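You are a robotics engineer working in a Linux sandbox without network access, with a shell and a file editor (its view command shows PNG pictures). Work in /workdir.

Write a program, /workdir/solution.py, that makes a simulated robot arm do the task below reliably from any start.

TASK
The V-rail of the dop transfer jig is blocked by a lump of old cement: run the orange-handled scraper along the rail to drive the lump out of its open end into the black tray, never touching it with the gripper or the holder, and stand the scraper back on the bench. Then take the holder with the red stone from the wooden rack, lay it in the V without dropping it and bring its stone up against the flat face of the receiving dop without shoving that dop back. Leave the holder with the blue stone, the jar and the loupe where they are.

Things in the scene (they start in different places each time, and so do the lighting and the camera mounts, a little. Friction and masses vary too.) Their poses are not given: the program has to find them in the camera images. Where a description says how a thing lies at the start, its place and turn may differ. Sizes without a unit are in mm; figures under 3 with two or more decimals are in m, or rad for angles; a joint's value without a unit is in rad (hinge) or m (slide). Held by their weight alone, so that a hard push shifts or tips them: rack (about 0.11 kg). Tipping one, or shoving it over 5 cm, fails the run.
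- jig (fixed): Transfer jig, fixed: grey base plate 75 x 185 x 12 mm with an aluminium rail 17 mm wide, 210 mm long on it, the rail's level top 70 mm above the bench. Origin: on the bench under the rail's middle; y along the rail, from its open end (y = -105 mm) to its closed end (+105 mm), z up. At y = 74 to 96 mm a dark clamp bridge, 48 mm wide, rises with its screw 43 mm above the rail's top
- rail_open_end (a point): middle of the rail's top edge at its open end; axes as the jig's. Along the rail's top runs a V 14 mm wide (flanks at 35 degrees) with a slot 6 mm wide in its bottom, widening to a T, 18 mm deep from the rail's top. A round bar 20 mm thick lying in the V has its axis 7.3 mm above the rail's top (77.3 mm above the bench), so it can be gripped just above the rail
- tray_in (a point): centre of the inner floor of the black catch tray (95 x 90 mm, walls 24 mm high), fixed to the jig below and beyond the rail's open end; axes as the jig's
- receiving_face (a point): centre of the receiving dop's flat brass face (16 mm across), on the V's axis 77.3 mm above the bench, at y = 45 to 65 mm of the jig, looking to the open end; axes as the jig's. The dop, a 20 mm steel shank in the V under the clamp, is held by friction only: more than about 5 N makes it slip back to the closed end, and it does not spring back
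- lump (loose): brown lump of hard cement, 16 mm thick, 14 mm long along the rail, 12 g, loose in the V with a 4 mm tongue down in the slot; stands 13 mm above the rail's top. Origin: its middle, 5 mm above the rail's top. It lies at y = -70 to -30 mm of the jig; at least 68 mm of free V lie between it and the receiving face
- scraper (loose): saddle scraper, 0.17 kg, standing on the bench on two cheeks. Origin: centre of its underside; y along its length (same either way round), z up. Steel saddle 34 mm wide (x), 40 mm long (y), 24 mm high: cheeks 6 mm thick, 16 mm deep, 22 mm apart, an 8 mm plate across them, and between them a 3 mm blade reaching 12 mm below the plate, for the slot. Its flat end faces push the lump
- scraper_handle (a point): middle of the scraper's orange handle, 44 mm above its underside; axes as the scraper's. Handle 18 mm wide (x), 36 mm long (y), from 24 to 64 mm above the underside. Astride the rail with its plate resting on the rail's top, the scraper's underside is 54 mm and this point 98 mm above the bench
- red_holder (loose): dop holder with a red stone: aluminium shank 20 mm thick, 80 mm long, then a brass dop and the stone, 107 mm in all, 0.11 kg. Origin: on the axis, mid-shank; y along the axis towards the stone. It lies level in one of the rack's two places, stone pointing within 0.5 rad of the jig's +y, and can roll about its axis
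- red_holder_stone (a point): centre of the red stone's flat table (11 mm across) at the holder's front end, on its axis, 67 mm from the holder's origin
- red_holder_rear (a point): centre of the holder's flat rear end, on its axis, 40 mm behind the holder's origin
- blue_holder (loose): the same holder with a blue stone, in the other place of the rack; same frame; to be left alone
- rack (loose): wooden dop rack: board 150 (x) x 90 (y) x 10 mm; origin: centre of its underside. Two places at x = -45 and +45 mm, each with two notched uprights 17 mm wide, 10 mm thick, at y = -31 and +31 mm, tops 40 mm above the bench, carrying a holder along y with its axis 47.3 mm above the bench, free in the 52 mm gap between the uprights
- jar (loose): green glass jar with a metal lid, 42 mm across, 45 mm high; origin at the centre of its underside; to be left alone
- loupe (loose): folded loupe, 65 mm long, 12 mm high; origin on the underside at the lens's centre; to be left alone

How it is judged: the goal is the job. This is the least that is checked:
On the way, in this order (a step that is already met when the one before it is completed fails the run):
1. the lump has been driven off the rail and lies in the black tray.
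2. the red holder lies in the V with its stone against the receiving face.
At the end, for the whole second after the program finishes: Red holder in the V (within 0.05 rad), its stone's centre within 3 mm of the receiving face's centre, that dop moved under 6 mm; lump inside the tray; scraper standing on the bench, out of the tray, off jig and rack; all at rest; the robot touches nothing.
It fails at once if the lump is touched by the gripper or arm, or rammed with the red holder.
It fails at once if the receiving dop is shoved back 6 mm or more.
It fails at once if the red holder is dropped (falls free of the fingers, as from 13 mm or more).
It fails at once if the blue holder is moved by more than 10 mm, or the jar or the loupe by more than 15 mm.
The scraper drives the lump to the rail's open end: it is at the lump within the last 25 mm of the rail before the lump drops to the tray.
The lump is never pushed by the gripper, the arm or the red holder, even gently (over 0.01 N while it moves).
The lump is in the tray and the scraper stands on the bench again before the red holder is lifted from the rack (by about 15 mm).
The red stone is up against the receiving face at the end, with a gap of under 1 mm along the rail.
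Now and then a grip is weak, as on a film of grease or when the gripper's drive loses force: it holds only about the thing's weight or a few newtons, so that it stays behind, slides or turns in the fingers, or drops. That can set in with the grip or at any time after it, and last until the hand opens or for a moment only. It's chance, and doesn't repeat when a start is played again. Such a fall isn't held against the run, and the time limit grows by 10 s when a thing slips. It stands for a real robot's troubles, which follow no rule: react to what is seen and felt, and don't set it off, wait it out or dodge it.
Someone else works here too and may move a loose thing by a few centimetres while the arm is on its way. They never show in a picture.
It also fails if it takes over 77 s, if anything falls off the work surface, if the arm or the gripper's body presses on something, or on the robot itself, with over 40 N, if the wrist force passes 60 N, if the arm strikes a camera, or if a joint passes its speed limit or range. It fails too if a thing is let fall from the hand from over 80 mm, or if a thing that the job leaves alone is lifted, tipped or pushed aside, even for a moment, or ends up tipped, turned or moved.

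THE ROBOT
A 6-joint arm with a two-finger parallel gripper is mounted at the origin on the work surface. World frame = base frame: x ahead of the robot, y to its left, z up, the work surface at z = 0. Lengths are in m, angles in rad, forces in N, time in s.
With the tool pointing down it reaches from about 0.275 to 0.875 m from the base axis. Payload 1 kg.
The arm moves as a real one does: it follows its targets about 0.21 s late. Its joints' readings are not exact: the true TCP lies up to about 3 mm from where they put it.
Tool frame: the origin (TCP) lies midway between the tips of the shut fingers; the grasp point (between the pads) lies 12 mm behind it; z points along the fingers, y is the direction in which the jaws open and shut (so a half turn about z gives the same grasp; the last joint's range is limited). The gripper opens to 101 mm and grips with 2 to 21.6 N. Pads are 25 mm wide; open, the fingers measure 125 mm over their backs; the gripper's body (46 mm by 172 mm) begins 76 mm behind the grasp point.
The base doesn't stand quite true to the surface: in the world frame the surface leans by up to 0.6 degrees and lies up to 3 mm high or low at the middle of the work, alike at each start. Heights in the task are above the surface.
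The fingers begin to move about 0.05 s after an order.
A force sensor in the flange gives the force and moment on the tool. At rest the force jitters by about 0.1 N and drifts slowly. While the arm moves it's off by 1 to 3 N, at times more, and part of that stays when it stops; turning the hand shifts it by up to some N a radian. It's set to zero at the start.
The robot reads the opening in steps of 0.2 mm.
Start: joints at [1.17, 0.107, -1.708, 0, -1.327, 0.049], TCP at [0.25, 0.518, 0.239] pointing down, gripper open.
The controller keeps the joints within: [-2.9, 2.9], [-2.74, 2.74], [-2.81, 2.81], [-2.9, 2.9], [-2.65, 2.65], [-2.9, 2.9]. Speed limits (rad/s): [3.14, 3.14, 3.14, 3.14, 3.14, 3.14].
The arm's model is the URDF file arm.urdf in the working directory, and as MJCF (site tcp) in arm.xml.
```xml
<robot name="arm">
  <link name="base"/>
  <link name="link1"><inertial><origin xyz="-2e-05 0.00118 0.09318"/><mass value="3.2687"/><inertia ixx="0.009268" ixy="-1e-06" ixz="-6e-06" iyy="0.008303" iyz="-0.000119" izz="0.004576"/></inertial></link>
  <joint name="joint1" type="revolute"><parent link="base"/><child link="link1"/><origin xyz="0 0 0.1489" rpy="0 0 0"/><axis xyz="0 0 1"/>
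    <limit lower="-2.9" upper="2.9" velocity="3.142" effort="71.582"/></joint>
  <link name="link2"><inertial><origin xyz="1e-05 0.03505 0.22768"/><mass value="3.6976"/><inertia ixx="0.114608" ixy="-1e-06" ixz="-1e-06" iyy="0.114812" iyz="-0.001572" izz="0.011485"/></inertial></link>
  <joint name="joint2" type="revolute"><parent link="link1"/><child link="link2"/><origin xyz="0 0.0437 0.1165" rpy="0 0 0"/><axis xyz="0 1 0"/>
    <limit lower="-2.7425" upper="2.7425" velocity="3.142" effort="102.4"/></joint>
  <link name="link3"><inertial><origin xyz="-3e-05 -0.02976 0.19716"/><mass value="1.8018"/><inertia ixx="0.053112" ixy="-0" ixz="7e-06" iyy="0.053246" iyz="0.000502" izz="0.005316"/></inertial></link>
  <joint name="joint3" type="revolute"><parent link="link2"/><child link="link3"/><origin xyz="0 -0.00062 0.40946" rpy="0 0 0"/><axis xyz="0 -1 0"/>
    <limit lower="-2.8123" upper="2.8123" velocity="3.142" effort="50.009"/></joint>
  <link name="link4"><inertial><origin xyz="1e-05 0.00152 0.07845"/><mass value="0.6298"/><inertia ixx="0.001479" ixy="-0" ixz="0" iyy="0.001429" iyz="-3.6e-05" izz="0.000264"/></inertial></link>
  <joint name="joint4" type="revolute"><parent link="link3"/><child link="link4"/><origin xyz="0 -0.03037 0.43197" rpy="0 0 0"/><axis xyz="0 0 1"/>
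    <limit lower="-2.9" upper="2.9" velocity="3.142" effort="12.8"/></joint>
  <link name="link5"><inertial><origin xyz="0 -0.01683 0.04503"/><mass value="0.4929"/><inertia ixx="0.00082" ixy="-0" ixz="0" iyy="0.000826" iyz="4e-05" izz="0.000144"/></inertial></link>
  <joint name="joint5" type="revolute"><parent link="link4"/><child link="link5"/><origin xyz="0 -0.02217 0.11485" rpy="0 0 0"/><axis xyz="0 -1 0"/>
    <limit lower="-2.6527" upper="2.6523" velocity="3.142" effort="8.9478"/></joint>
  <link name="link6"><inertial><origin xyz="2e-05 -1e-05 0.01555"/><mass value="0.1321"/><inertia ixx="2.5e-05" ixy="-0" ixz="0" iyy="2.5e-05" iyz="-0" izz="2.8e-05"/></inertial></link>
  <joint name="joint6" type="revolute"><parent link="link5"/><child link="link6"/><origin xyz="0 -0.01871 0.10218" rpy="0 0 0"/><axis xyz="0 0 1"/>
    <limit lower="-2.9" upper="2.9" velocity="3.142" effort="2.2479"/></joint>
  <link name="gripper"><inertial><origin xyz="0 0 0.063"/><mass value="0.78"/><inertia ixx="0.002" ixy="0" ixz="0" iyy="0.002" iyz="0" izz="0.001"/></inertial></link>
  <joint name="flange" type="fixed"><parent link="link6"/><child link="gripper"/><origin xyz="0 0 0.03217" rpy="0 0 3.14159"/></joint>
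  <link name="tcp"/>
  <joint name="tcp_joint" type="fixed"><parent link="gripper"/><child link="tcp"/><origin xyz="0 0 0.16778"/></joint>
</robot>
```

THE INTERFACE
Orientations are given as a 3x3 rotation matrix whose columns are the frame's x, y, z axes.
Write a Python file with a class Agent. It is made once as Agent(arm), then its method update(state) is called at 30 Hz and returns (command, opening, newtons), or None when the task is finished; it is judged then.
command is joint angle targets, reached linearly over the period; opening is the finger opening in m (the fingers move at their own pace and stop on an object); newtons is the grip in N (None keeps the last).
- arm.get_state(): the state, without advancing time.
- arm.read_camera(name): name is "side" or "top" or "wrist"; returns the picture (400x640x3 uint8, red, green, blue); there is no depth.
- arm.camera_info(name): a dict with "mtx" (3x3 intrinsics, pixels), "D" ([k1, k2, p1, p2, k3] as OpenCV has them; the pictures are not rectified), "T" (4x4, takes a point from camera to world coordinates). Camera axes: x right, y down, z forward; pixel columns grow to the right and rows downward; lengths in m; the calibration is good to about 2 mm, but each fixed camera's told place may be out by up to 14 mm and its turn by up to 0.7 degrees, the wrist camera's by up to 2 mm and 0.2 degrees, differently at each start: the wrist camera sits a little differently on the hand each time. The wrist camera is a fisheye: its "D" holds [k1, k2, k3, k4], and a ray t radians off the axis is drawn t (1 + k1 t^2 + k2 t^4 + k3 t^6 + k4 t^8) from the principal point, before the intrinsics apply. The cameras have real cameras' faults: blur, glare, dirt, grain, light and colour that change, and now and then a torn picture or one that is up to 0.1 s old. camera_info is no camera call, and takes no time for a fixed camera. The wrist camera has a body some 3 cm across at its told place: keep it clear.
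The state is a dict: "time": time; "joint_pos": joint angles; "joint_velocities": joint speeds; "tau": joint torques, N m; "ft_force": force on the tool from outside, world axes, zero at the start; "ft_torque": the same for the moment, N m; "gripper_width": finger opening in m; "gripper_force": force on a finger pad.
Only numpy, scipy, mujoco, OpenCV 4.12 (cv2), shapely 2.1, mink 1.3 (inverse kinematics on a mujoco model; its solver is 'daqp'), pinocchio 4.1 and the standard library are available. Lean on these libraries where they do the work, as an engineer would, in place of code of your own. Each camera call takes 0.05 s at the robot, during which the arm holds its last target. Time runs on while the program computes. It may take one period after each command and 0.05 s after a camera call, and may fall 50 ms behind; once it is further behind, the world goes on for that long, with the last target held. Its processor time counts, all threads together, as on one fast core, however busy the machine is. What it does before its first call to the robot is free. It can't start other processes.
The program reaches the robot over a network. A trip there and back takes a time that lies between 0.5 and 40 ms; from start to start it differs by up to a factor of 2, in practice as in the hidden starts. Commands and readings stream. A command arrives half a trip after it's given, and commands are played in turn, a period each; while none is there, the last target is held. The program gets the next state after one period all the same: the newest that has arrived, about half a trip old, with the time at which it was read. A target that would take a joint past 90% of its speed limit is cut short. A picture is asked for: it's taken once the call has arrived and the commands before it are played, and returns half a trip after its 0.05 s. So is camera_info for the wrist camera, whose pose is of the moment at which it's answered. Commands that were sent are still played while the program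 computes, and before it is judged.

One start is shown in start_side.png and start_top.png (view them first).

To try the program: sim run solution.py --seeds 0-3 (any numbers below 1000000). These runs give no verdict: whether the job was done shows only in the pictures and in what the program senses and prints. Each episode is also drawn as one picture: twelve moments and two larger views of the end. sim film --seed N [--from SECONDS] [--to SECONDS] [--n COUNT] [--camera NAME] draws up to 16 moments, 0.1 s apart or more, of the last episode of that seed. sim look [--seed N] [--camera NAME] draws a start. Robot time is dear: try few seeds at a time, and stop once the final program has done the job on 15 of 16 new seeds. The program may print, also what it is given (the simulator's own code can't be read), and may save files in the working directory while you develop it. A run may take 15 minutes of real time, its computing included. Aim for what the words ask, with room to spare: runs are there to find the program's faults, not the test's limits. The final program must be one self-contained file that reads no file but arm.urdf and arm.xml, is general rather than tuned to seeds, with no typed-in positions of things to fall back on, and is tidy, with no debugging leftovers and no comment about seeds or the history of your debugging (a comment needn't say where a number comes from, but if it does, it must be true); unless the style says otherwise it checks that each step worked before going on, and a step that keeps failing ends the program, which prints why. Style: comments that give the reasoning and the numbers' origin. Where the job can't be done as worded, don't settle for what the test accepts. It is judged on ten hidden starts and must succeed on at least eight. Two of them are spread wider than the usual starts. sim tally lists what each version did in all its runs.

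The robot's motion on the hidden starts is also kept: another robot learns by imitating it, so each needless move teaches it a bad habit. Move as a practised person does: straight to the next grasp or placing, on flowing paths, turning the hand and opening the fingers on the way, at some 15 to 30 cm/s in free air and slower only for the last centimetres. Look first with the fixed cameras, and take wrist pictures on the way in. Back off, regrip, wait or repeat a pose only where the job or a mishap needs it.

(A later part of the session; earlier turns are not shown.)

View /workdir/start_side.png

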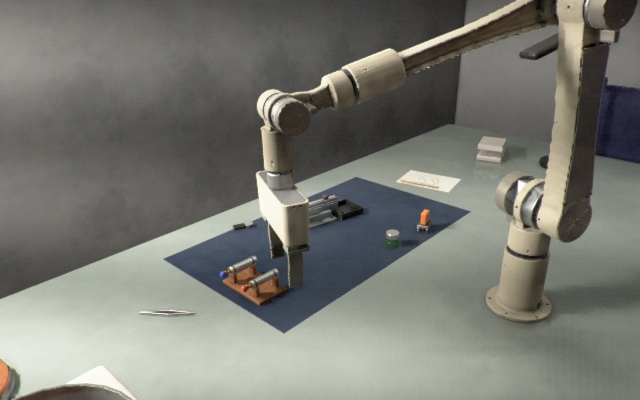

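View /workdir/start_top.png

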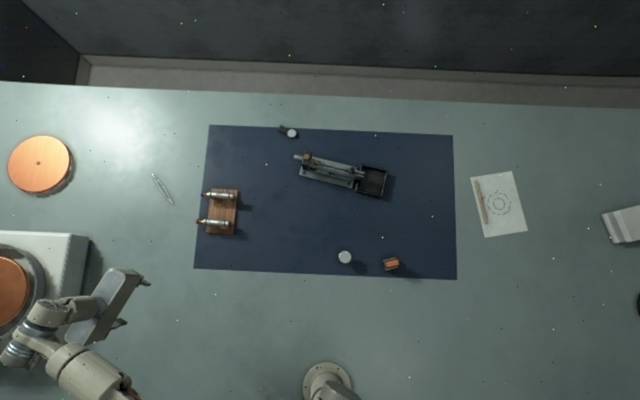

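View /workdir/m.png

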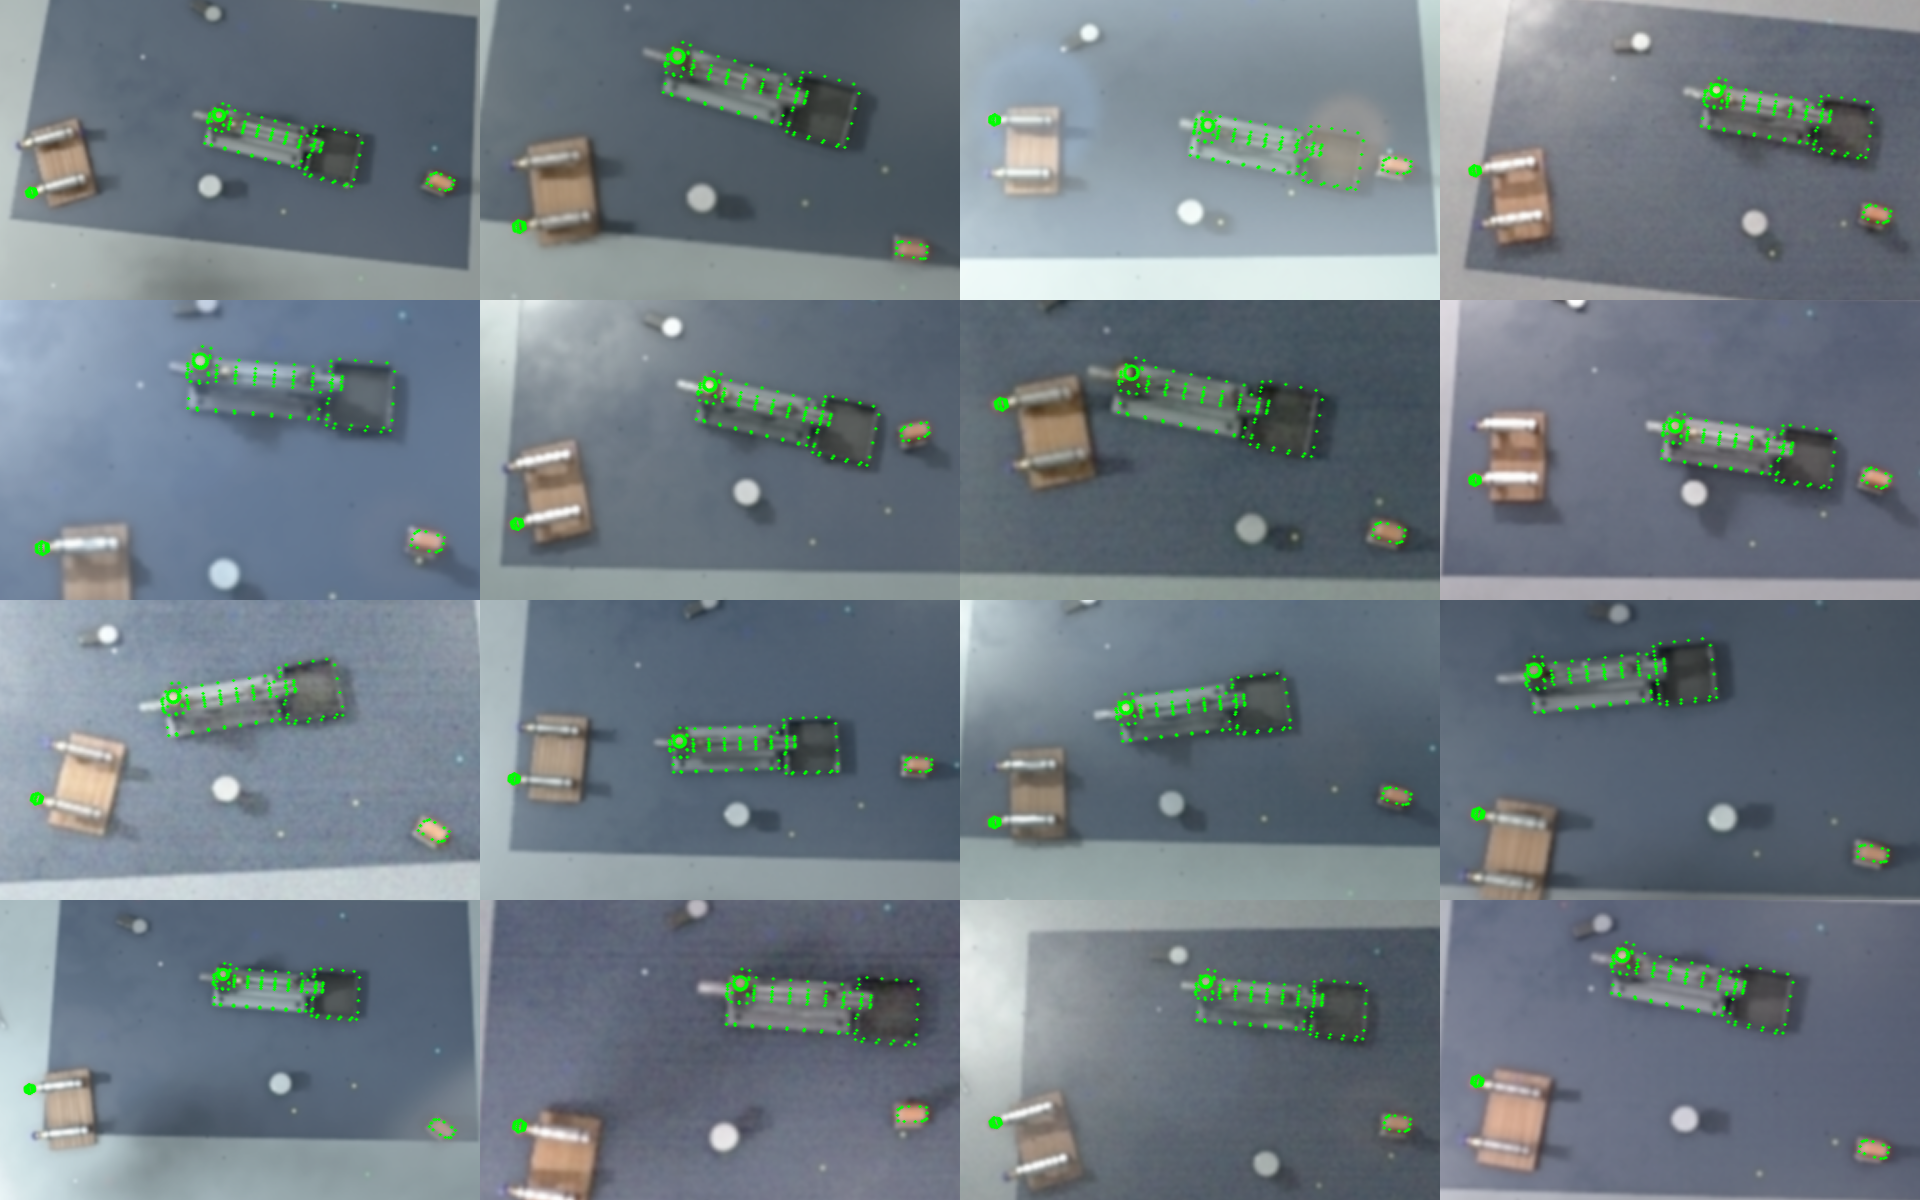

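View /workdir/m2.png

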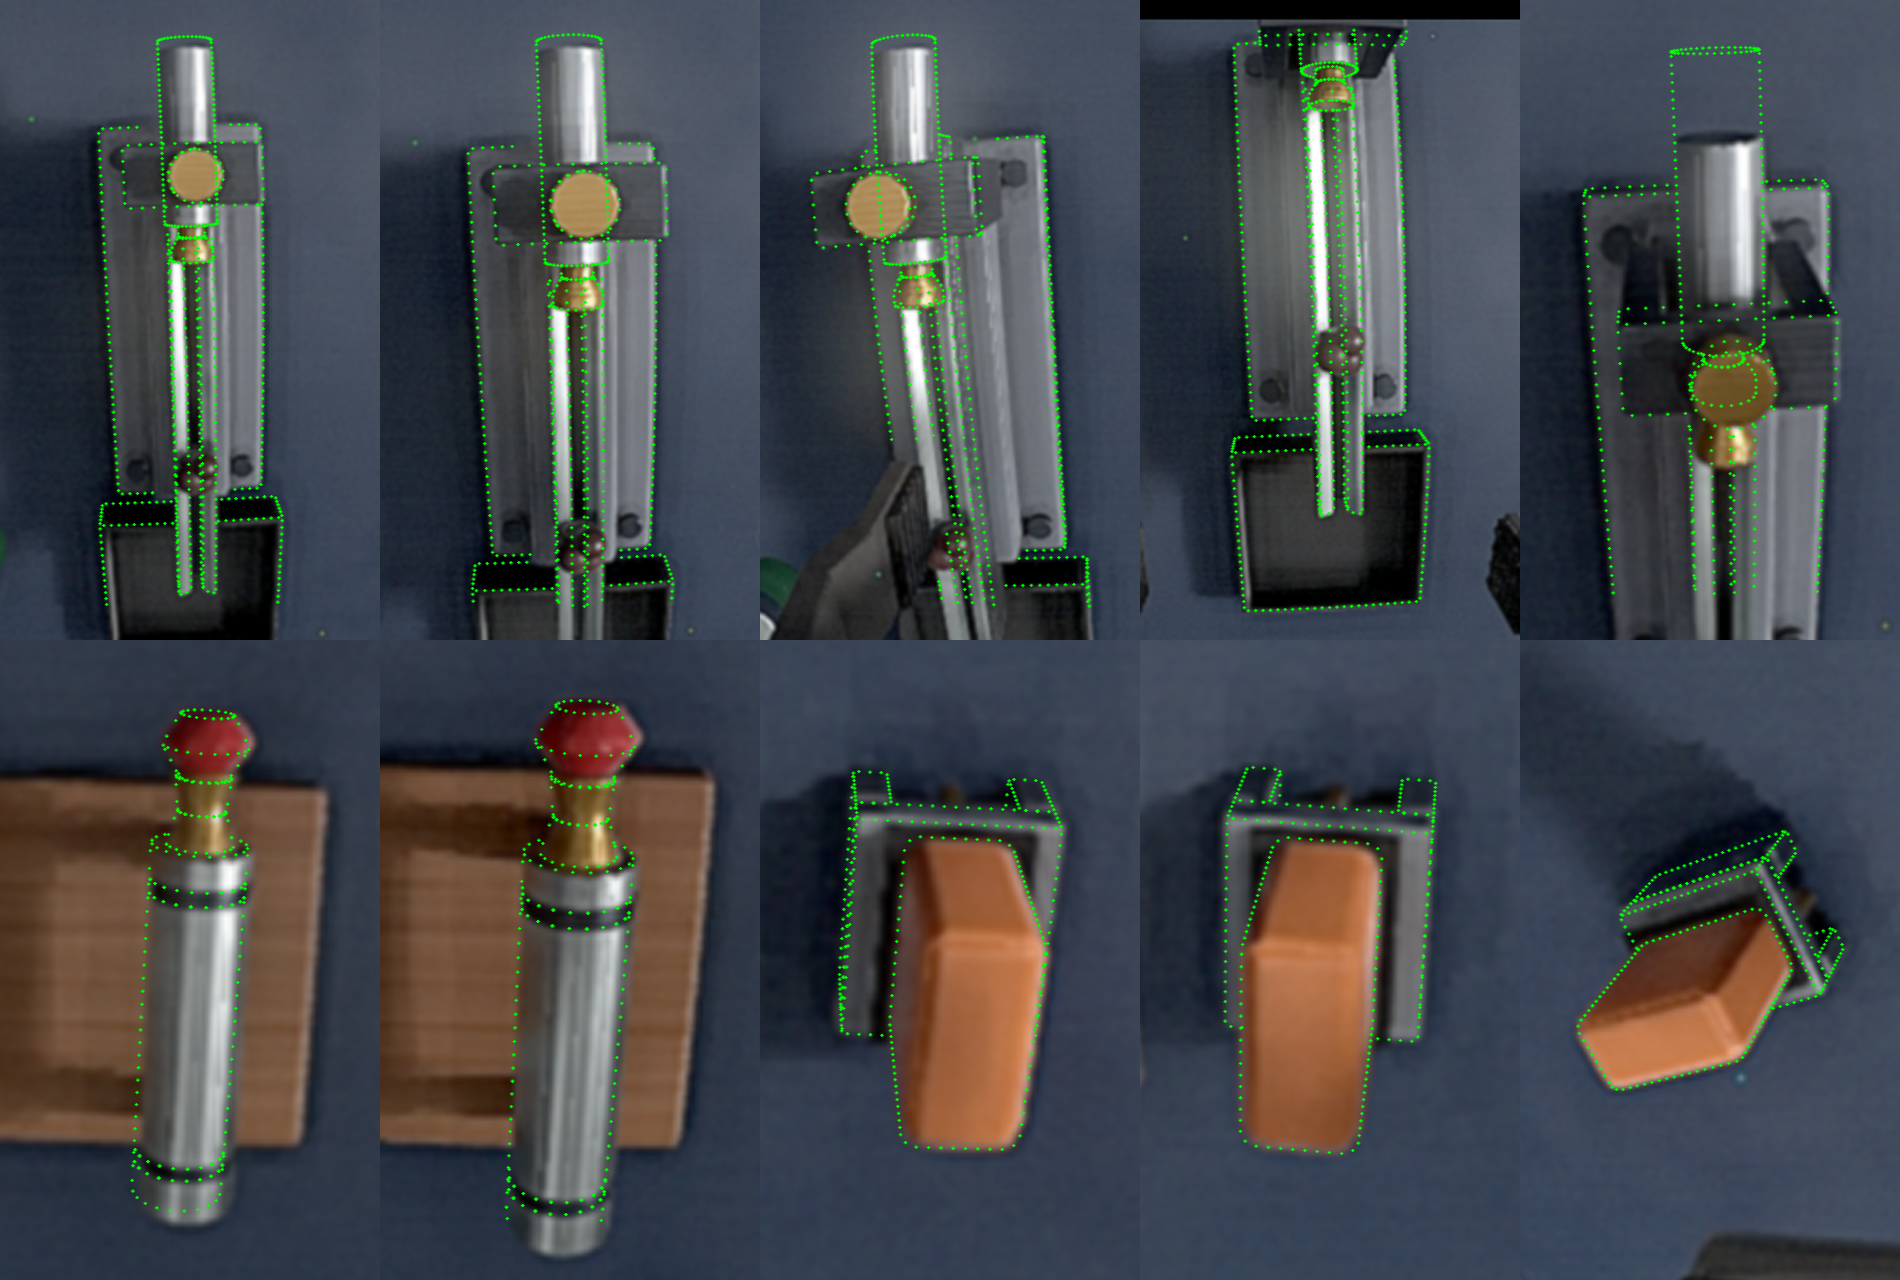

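```bash
cd /workdir; python - <<'E'
s=open('dev/vis.py').read()
s=s.replace("lathe([(14, 10), (84, 10)], METAL)","lathe([(14, 10), (80, 10)], METAL)")
s=s.replace("np.linalg.norm(fall, axis=2) / 1.7)","np.linalg.norm(contrasts(fall), axis=2))")
s=s.replace("box((-9, 9), (-18, 18), (24, 64), ORANGE, chamfer=1.5)","box((-9, 9), (-18, 18), (26, 64), ORANGE, chamfer=2.5)")
s=s.replace('''    return [lathe([(0, 8), (4, 8), (9, 5)], BRASS), lathe([(9, 5), (14, 5)], BRASS),
''','''    return [lathe([(0, 8), (4, 8), (9, 5)], BRASS), lathe([(7, 5), (14, 5)], BRASS),
''')
s=s.replace("lathe([(40, 7), (47, 5)], BRASS), lathe([(47, 5), (54, 5.7)], BRASS)","lathe([(40, 7), (48, 4.7)], BRASS), lathe([(45, 4.7), (54, 5.7)], BRASS)")
open('dev/vis.py','w').write(s)
E
cat > dev/task.py <<'E'


def along_rail(view, jig, height, stations, length, mix):
    """Where along the rail (jig y) a stretch of `length` is richest in the channel mix `mix`,
    and by how many grey levels it stands out from the rest."""
    x, y = np.meshgrid(np.linspace(-4, 4, 5) * MM, stations)
    points = apply(jig, np.stack([x, y, np.full(x.shape, height)], -1))
    profile = (view.sample(view.project(points)) @ mix).mean(1)
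    profile = (profile - np.median(profile)) * view.shows(points[:, 2])
    means = np.convolve(profile, np.ones(round(length / MM)) / round(length / MM), "same")
    return stations[means.argmax()], means.max()


# ---------------------------------------------------------------- moving the arm

PERIOD = 1 / 30
CRUISE = 0.28           # m/s in free air
TURN_RATE = 1.2         # rad/s of the hand, well under the joints' 3.14
# The hand pointing down at yaw 0: jaws along x, the camera's side (tool x) towards +y.
DOWN = np.array([[0.0, 1, 0, 0], [1, 0, 0, 0], [0, 0, -1, 0], [0, 0, 0, 1]])


def tool_pose(hand):
    """A hand is (x, y, z, yaw, pitch): the jaws stay level, and pitch turns about their axis."""
    return shift(*hand[:3]) @ turn(hand[3]) @ DOWN @ pose(rotvec=(0, hand[4], 0))


def hand_at(T):
    """The hand nearest to tool pose T, its yaw taken the way round that joint 6 can turn."""
    yaw = np.arctan2(T[1, 1], T[0, 1])
    local = (turn(yaw) @ DOWN)[:3, :3].T @ T[:3, 2]
    centred = np.arctan2(T[1, 3], T[0, 3]) - np.pi / 2      # the yaw at which joint 6 is at zero
    return np.r_[T[:3, 3], centred + np.clip(wrap(yaw - centred), -2.8, 2.8), np.arctan2(local[0], local[2])]


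def raised(hand, height):
    return hand + (0, 0, height, 0, 0)


def at_height(hand, z):
    return np.r_[hand[:2], z, hand[3:]]


class Stroke:
    """A straight displacement with a smooth start and stop and an even speed between."""

    def __init__(self, step, speed, ramp):
        self.step, self.ramp, self.age = step, ramp, 0.0
        even = max(np.linalg.norm(step[:3]) / speed, abs(step[3:]).max() / TURN_RATE)
        # A short stroke has no even part; its ramps shrink so as to keep the acceleration.
        self.ramp = max(min(ramp, np.sqrt(even * ramp)), min(ramp, 0.15))
        self.duration = max(even, self.ramp) + self.ramp

    def to_come(self):
        def covered(t):
            u = np.clip(t / self.ramp, 0, 1)
            return self.ramp * (u / 2 - np.sin(np.pi * u) / (2 * np.pi)) + max(t - self.ramp, 0)
        even = self.duration - self.ramp
        return self.step * (1 - (covered(self.age) - covered(self.age - even)) / even)


class Motion:
    """The hand's target is the sum of overlapping strokes, as a person's movements are: a stroke
    begun before the last has ended rounds the corner, and a correction needs no stop."""

    def __init__(self, joints):
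        self.model = mujoco.MjModel.from_xml_path("arm.xml")
        self.data = mujoco.MjData(self.model)
        self.configuration = mink.Configuration(self.model, np.array(joints))
        self.task = mink.FrameTask("tcp", "site", position_cost=1.0, orientation_cost=1.0)
        self.limits = [mink.ConfigurationLimit(self.model, min_distance_from_limits=0.03),
                       mink.VelocityLimit(self.model, {f"joint{i}": 2.3 for i in range(1, 7)})]
        self.goal, self.strokes = hand_at(self.forward(joints)), []

    def forward(self, joints):
        self.data.qpos[:] = joints
        mujoco.mj_kinematics(self.model, self.data)
        T = shift(*self.data.site("tcp").xpos)
        T[:3, :3] = self.data.site("tcp").xmat.reshape(3, 3)
        return T

    def move(self, goal, speed=CRUISE, ramp=0.45):
        self.strokes.append(Stroke(goal - self.goal, speed, ramp))
        self.goal = np.array(goal)

    def stop_at(self, hand):
        self.goal, self.strokes = np.array(hand), []

    def target(self):
        return self.goal - sum(stroke.to_come() for stroke in self.strokes)

    def time_left(self):
        return max([stroke.duration - stroke.age for stroke in self.strokes], default=0.0)

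    def advance(self):
        """Joint targets for the next period."""
        for stroke in self.strokes:
            stroke.age += PERIOD
        self.strokes = [stroke for stroke in self.strokes if stroke.age < stroke.duration]
        self.task.set_target(mink.SE3.from_matrix(tool_pose(self.target())))
        velocity = mink.solve_ik(self.configuration, [self.task], PERIOD, "daqp", 1e-8, limits=self.limits)
        self.configuration.integrate_inplace(velocity, PERIOD)
        return self.configuration.q


# ---------------------------------------------------------------- the job

class Mishap(Exception):
    """A step didn't work; it may when tried again."""


class GiveUp(Exception):
    """The job can't be finished."""


class Thing:
    def __init__(self, name, model, thickness, grasp, top):
        self.name, self.model, self.thickness = name, model, thickness
        self.grasp = grasp      # the tool's pose in the thing's frame
        self.top = top          # how far the thing reaches above the fingertips when grasped
        self.pose = None        # where it was last seen or left


WORK_CENTRE, WORK_REACH = (0.55, 0.0), (0.3, 0.5)   # what the arm can reach ahead of it
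TRAVEL_HEIGHT = 135 * MM
OPEN, FIRM = 48 * MM, 20.0


class Agent:
    def __init__(self, arm):
        self.arm = arm
        self.scraper = Thing("scraper", SCRAPER, 18 * MM, shift(z=32 * MM) @ DOWN, 32 * MM)
        self.holder = Thing("red holder", HOLDER, 20 * MM, shift(0, 4 * MM, -5.5 * MM) @ DOWN, 16 * MM)
        self.state = arm.get_state()
        self.motion = Motion(self.state["joint_pos"])
        self.lens = arm.camera_info("wrist")
        self.mount = inv(self.motion.forward(arm.get_state()["joint_pos"])) @ self.lens["T"]
        self.opening, self.grip = self.state["gripper_width"], FIRM
        self.forces = [np.zeros(3)]
        self.held, self.in_hand = None, None
        self.jig, self.face = None, None
        self.steps = self.job()

    def update(self, state):
        self.state = state
        self.forces.append(np.array(state["ft_force"]))
        try:
            next(self.steps)
        except StopIteration:
            return None
        except (GiveUp, Mishap) as reason:
            print(f"Stopped at {state['time']:.1f} s: {reason}")
            return None
        return self.motion.advance(), self.opening, self.grip

    def note(self, *a):
        pass

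    # ---- senses

    def tool(self):
        return self.motion.forward(self.state["joint_pos"])

    def hand(self):
        return hand_at(self.tool())

    def top_view(self):
        info = self.arm.camera_info("top")
        return View(self.arm.read_camera("top"), info, info["T"])

    def wrist_view(self):
        before = self.arm.get_state()
        picture = self.arm.read_camera("wrist")
        after = self.state = self.arm.get_state()
        share = np.clip(1 - 0.05 / max(after["time"] - before["time"], 0.05), 0, 1)
        tool = self.motion.forward((1 - share) * before["joint_pos"] + share * after["joint_pos"])
        blockers = [(PALM, tool)] + [(finger, tool @ shift(y=side * after["gripper_width"] / 2))
                                     for side, finger in FINGERS.items()]
        view = View(picture, self.lens, tool @ self.mount, blockers)
        view.tool = tool
        return view

    def survey(self):
        view = self.top_view()
        _, jig = find(view, JIG, shift(*WORK_CENTRE), np.arange(-1.6, 1.61, 0.2), WORK_REACH, 6 * MM)
        s, self.jig = find(view, JIG, jig, np.arange(-0.12, 0.13, 0.04), 0.02, 3 * MM)
        s2, self.scraper.pose = find(view, SCRAPER, shift(*WORK_CENTRE) @ turn(yaw_of(self.jig)), np.arange(-1.5, 1.6, 0.3), WORK_REACH, 4 * MM)
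        self.note('survey', s, s2, self.jig, self.scraper.pose)

    def find_rack(self):
        view = self.top_view()
        start = shift(*WORK_CENTRE, RACK_AXIS) @ turn(yaw_of(self.jig))
        best = (-1, None)
        for yaw in np.arange(-0.6, 0.61, 0.2):
            best = max(best, find(view, RACKS[0], start, [yaw], WORK_REACH, 5 * MM), key=lambda r: r[0])
            yield
        found = []
        for rack, guess in zip(RACKS, (best[1], best[1] @ shift(90 * MM))):
            found.append(find(view, rack, guess, np.arange(-0.15, 0.16, 0.05), 0.012, 2.5 * MM))
            yield
        s, self.holder.pose = max(found, key=lambda r: r[0])
        self.note('rack', found[0][0], found[1][0], self.holder.pose)

    def sight_jig(self, view, search):
        blockers = [(self.held.model, view.tool @ self.in_hand)] if self.held else []
        guess = self.jig
        if search:
            s, guess = find(view, JIG, guess, np.arange(-0.06, 0.07, 0.03) if self.face is None else [0], 0.04, 2 * MM)
            self.note('find jig', s)
            yield
        q, jig = fit(view, JIG, guess, (0.005, 0.005, 0.003, 0.004, 0.002, 0.03), blockers=blockers)
        self.jig = shift(*jig[:3, 3]) @ turn(yaw_of(jig))
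        y, rich = along_rail(view, jig, V_AXIS + 3 * MM, np.arange(30, 85) * MM, 14 * MM, HUES[BRASS])
        guess = self.face if self.held is self.holder else np.clip(y - 7 * MM, 0.045, 0.065)
        q2, dop = fit(view, DOP, jig @ shift(0, guess, V_AXIS), (3e-4, 0.004, 3e-4, 1e-3, 1e-3, 1e-3), 5.0, blockers + [(CLAMP, jig)])
        self.face = offset(self.jig, dop)[1]
        self.note('jig', q, jig, 'dop', q2, y * 1e3 - 7, rich, self.face * 1e3)

    def sight_thing(self, thing, view, search):
        guess = thing.pose
        if search:
            s, guess = find(view, thing.model, guess, np.arange(-0.4, 0.41, 0.1), 0.06, 2 * MM, WOOD if thing is self.holder else MAT)
            self.note('find', s)
            yield
        q, T = fit(view, thing.model, guess, (0.005, 0.005, 0.003, 0.004, 0.002, 0.1))
        self.note(thing.name, q, T)
        thing.pose = shift(*T[:3, 3]) @ turn(yaw_of(T))

    def sight_held(self, view):
        q, T = fit(view, self.held.model, view.tool @ self.in_hand, (0.002, 0.003, 0.002, 0.05, 0.002, 0.004))
        self.in_hand = inv(view.tool) @ T
        self.note('held', q, self.held.grasp @ self.in_hand)

    # ---- waiting and feeling

    def tick(self):
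        yield
        if self.held and self.state["gripper_width"] < self.held.thickness - 4 * MM:
            raise Mishap(f"the {self.held.name} slipped out of the fingers")

    def until(self, time_left=0.0):
        while self.motion.time_left() > time_left:
            yield from self.tick()

    def within(self, distance, patience=0.7):
        """Waits until the hand, which trails its target, is that near to the goal."""
        while np.linalg.norm((self.hand() - self.motion.goal)[:3]) > distance and patience > 0:
            patience -= PERIOD * (self.motion.time_left() == 0)
            yield from self.tick()

    def feel(self, direction, limit, distance=1 * MM):
        """Follows the strokes under way until something resists along `direction`."""
        rest = np.mean(self.forces[-6:], 0)
        for _ in self.within(distance):
            yield
            if (rest - np.mean(self.forces[-2:], 0)) @ direction > limit:
                self.motion.stop_at(self.hand())
                return True
        return False

    def travel(self, goal):
        self.motion.move(at_height(self.motion.goal, max(goal[2], self.motion.goal[2])), ramp=0.3)
        yield from self.until(0.3)
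        self.motion.move(goal)

    def close_in(self, aim, gap):
        """From the hover to `gap` above the place that `aim(view, search)` gives."""
        yield from self.within(25 * MM)
        goal = yield from aim(self.wrist_view(), True)
        self.motion.move(at_height(goal, self.motion.goal[2]))
        yield from self.until(0.2)
        self.motion.move(raised(goal, gap), 0.18, 0.35)
        yield from self.within(12 * MM)
        for attempt in range(5):
            last, goal = goal, (yield from aim(self.wrist_view(), attempt > 0))
            self.note('aim change', (goal - last) * 1e3)
            self.motion.move(raised(goal, gap))
            if np.linalg.norm((goal - last)[:2]) < 4 * MM:
                return goal
            yield from self.within(3 * MM)
        raise Mishap("the pictures keep disagreeing")

    # ---- steps

    def pick(self, thing):
        def aim(view, search):
            yield from self.sight_thing(thing, view, search)
            return hand_at(thing.pose @ thing.grasp)

        goal = yield from self.close_in(aim, thing.top + 12 * MM)
        self.motion.move(goal, 0.10, 0.3)
        if (yield from self.feel(-UP, 8.0, 3 * MM)):
            raise Mishap(f"the fingers came down on something at the {thing.name}")
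        self.opening, self.grip = 0.0, FIRM
        for _ in range(40):
            yield
            if self.state["gripper_force"] > 0.6 * FIRM:
                break
        yield
        self.note('grip', self.state["gripper_width"] * 1e3, self.state["gripper_force"])
        if abs(self.state["gripper_width"] - thing.thickness) > 3 * MM:
            raise Mishap(f"the fingers missed the {thing.name}")
        self.held, self.in_hand = thing, inv(self.tool()) @ thing.pose
        self.sight_held(self.wrist_view())

    def release(self):
        thing, self.held, self.opening = self.held, None, OPEN
        thing.pose = self.tool() @ self.in_hand
        for _ in range(30):
            yield
            if self.state["gripper_width"] > thing.thickness + 8 * MM:
                break

    def carrying(self, T):
        """The hand that brings the held thing to pose T."""
        hand = hand_at(T @ inv(self.in_hand))
        return hand

    def aim_at_rail(self, place):
        def aim(view, search):
            self.sight_held(view)
            yield
            yield from self.sight_jig(view, search and self.held is self.scraper)
            return self.carrying(self.jig @ place())
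        return aim

    def scrape(self):
        def place():
            return shift(0, self.face - 32 * MM, ASTRIDE)

        yield from self.travel(at_height(self.carrying(self.jig @ place()), TRAVEL_HEIGHT))
        goal = yield from self.close_in(self.aim_at_rail(place), 22 * MM)
        self.motion.move(raised(goal, 5 * MM), 0.05, 0.25)
        yield from self.until(0.25)
        self.motion.move(raised(goal, -5 * MM), 0.02, 0.25)
        touched = yield from self.feel(-UP, 3.0)
        self.note('seat', touched, (self.hand() - goal) * 1e3)
        seat = self.hand()[2] + 1.5 * MM
        self.motion.move(at_height(goal, seat))
        end = self.carrying(self.jig @ shift(0, RAIL_END + SCRAPER_HALF - 6 * MM, ASTRIDE))
        self.motion.move(at_height(end, seat), 0.08, 0.4)
        hit = yield from self.feel(-self.jig[:3, 1], 12.0, 3 * MM)
        self.note('pushed', hit)

    def park(self, spot):
        goal = self.carrying(spot)
        self.motion.move(raised(self.motion.goal, 30 * MM), ramp=0.3)
        yield from self.until(0.15)
        self.motion.move(at_height(goal, self.motion.goal[2]))
        yield from self.until(0.4)
        self.sight_held(self.wrist_view())
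        self.motion.move(raised(goal, 6 * MM), 0.2, 0.35)
        yield from self.until(0.25)
        self.motion.move(raised(goal, -5 * MM), 0.025, 0.25)
        yield from self.within(20 * MM)
        touched = yield from self.feel(-UP, 3.0)
        self.note('park', touched, (self.hand() - goal) * 1e3)
        yield from self.release()

    def lay(self):
        def place():
            return shift(0, self.face - STONE_AHEAD - 6 * MM, V_AXIS)

        yield from self.travel(at_height(self.carrying(self.jig @ place()), TRAVEL_HEIGHT))
        goal = yield from self.close_in(self.aim_at_rail(place), 12 * MM)
        self.motion.move(raised(goal, 4 * MM), 0.05, 0.25)
        yield from self.until(0.25)
        self.motion.move(raised(goal, -5 * MM), 0.015, 0.25)
        touched = yield from self.feel(-UP, 2.5)
        self.note('lay', touched, (self.hand() - goal) * 1e3)
        self.motion.move(raised(self.hand(), 0.5 * MM))
        for _ in range(6):
            yield
        yield from self.aim_at_rail(place)(self.wrist_view(), False)
        gap = self.face - STONE_AHEAD - offset(self.jig, self.tool() @ self.in_hand)[1]
        start = self.hand()
        self.motion.move(self.motion.goal + np.r_[self.jig[:3, 1] * (gap + 2 * MM), 0, 0], 0.006, 0.2)
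        touched = yield from self.feel(self.jig[:3, 1], 2.0, 0.3 * MM)
        self.note('face', touched, gap * 1e3, (self.hand() - start)[:3] @ self.jig[:3, 1] * 1e3)
        yield from self.release()
        self.motion.move(raised(self.motion.goal, 50 * MM), 0.15)
        yield from self.within(3 * MM)
        view = self.wrist_view()
        yield from self.sight_jig(view, False)
        yield from self.sight_thing(self.holder, view, False)
        self.note('final', offset(self.jig @ shift(0, self.face - STONE_AHEAD, V_AXIS), self.holder.pose) * 1e3)

    def job(self):
        self.survey()
        self.opening = OPEN
        self.motion.move(at_height(hand_at(self.scraper.pose @ self.scraper.grasp), TRAVEL_HEIGHT))
        while (self.hand()[:3] - self.jig[:3, 3]) @ self.jig[:3, 1] > -0.02 and self.motion.time_left() > 0.5:
            yield
        yield from self.sight_jig(self.wrist_view(), True)
        yield from self.pick(self.scraper)
        spot = self.scraper.pose
        yield from self.scrape()
        yield from self.park(spot)
        self.motion.move(at_height(self.motion.goal, TRAVEL_HEIGHT), ramp=0.3)
        yield from self.find_rack()
        self.motion.move(at_height(hand_at(self.holder.pose @ self.holder.grasp), TRAVEL_HEIGHT))
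        while (self.hand()[:3] - self.jig[:3, 3]) @ self.jig[:3, 1] < -0.15:
            yield
        self.wrist_view()
        yield from self.pick(self.holder)
        yield from self.lay()
E
cat > dev/tail.py <<'E'


import pickle, time
np.set_printoptions(precision=1, suppress=True, linewidth=200)
_Agent = Agent
class _Arm:
    def __init__(s, arm): s.a = arm; s.pics = []
    def get_state(s): return s.a.get_state()
    def camera_info(s, n): return s.a.camera_info(n)
    def read_camera(s, n):
        b = s.a.get_state(); im = s.a.read_camera(n); s.pics.append(dict(cam=n, im=im, before=b, after=s.a.get_state())); return im
class Agent(_Agent):
    def __init__(s, arm):
        s.log = []; s.notes = []; super().__init__(_Arm(arm))
    def note(s, *a):
        def f(x):
            if isinstance(x, np.ndarray) and x.shape == (4, 4): return '%s%s' % (x[:3, 3] * 1e3, (Rotation.from_matrix(x[:3, :3]).as_euler('xyz') * 1e3).round().astype(int))
            return '%.2f' % x if isinstance(x, float) else str(x)
        s.notes.append((s.state['time'], len(s.arm.pics) - 1, a))
        if VERBOSE: print('%.2f #%d' % (s.state['time'], len(s.arm.pics) - 1), *map(f, a))
    def wrist_view(s):
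        v = super().wrist_view(); s.arm.pics[-1].update(info=s.lens, T=v.T, tool=v.tool, jig=s.jig, held=s.held and s.held.name, in_hand=s.in_hand, face=s.face); return v
    def top_view(s):
        v = super().top_view(); s.arm.pics[-1].update(info=s.arm.camera_info('top'), T=v.T, jig=s.jig); return v
    def update(s, st):
        try: r = super().update(st)
        except Exception:
            import traceback; traceback.print_exc(file=__import__('sys').stdout); r = None
        s.log.append((st, s.motion.target(), hand_at(s.motion.forward(st['joint_pos'])), s.opening, s.grip))
        if r is None or st['time'] > 76:
            name = 'data/r_%d.pkl' % (time.time() * 100 % 1e7); print(name)
            pickle.dump((s.arm.pics, s.log, s.notes), open(name, 'wb')); return None
        return r
E
cat > dev/mk.sh <<'E'
cd /workdir; cat dev/vis.py dev/task.py > solution.py; (cat solution.py; echo "VERBOSE=${V:-1}"; cat dev/tail.py $1) > dev/run.py
E
sh dev/mk.sh; sim run dev/run.py --seeds 1
```

```text
seed 1: ran (28.89 s, 0.19 s of it while the program computed)
  peaks (forces smoothed over 0.04 s; joint_speed as a share of its limit): {'wrist_N': 4.72, 'joint_speed': 0.27}
  printed:
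    0.01 #0 survey 0.66 0.88 [505.9 106.5   0. ][  0   0 200] [ 473.  -227.4    0. ][   0    0 -100]
    2.41 #1 find jig 0.56
    2.44 #1 jig 0.58 [513.4  84.6  -3.9][  2   2 197] dop 0.60 51.00 55.02 50.64
    3.51 #2 find 0.93
    3.54 #2 scraper 0.64 [ 477.6 -256.9   -0.9][ -1   0 -56]
    4.53 #3 scraper 0.64 [ 476.2 -251.4   -3.2][  0   0 -57]
    4.53 #3 aim change [-1.4  5.5 -2.2 -0.6  0. ]
    4.96 #4 find 0.94
    4.99 #4 scraper 0.71 [ 476.6 -250.4   -0.9][  0   0 -51]
    4.99 #4 aim change [0.5 1.  2.3 6.3 0. ]
    6.19 #4 grip 17.96 20.00
    6.26 #5 held 0.79 [-2.6 -0.1 -0.4][7 1 0]
    8.39 #6 held 0.72 [-2.5 -0.3 -0.8][16  1  0]
    8.43 #6 find jig 0.56
    8.46 #6 jig 0.69 [511.9  88.3  -1.8][ -1   2 193] dop 0.61 50.00 56.80 51.52
    9.08 #7 held 0.69 [-2.5 -0.1 -0.8][18  1  0]
    9.12 #7 jig 0.71 [511.9  86.2  -1.7][ -2   1 193] dop 0.41 72.00 39.48 62.82
    9.12 #7 aim change [-2.2  8.8  0.1 -0.2 -1.7]
    9.57 #8 held 0.75 [-2.5 -0.1 -0.7][19  1  0]
    9.61 #8 find jig 0.48
    9.64 #8 jig 0.71 [511.8  86.1  -2.2][ -1   2 191] dop 0.45 71.00 24.99 63.07
    9.64 #8 aim change [-0.1  0.1 -0.5 -2.3 -0.8]
    10.68 #8 seat True [ 1.  -0.5  0.2  1.  -1.5]
    12.68 #8 pushed False
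    13.94 #9 held 0.80 [-2.7 -0.2 -0.2][0 1 1]
    15.11 #9 park True [ 1.6 -0.7  0.3  1.6 -1.7]
    15.64 #10 rack 0.77 0.83 [423.8 368.9  47.3][  0   0 141]
    18.39 #12 find 0.46
    18.43 #12 red holder 0.58 [428.2 348.2  44.6][  0   0 126]
    19.43 #13 red holder 0.63 [428.6 348.1  43.7][  1   0 127]
    19.43 #13 aim change [ 0.5 -0.2 -0.9  0.9  0. ]
    20.46 #13 grip 19.49 20.00
    20.52 #14 held 0.53 [-2.6 -0.1  2.9][-31   2   1]
    22.35 #15 held 0.54 [-2.6 -0.5  4.2][-91   2   1]
    22.38 #15 jig 0.62 [512.4  86.1  -1.6][ -2   0 198] dop 0.50 31.00 7.81 62.13
    23.21 #16 held 0.53 [-2.6 -0.3  4.7][-91   2   1]
    23.24 #16 jig 0.70 [511.8  88.2  -2.5][  0   3 194] dop 0.37 44.00 6.82 64.53
    23.24 #16 aim change [-1.   4.3 -1.5 -4.2  0.5]
    23.68 #17 held 0.57 [-2.6 -0.3  5.2][-97   2   1]
    23.71 #17 jig 0.71 [511.7  88.3  -2.5][  0   2 192] dop 0.42 48.00 5.48 64.75
    23.71 #17 aim change [-0.1  0.4 -0.4 -1.9  5.4]
    24.04 #17 lay True [ 0.5  0.  10.9  1.1 -3.2]
    24.31 #18 held 0.57 [-2.4 -0.6  6.7][-46   2   2]
    24.34 #18 jig 0.72 [511.7  88.2  -2.9][  0   2 191] dop 0.41 49.00 7.97 64.60
    26.44 #18 face False 6.12 7.89
    27.54 #19 jig 0.64 [511.7  86.9  -0.6][ -4   2 194] dop 0.41 77.00 12.01 66.35
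    27.54 #19 red holder 0.55 [514.1  87.7  83.2][ 49   0 214]
    27.54 #19 final [ 2.5  1.   6.5  0.   0.  19.6]
    data/r_1488765.pkl
seed 1 drawn, picture: /workdir/pics/film_19_1.png
1 run
```

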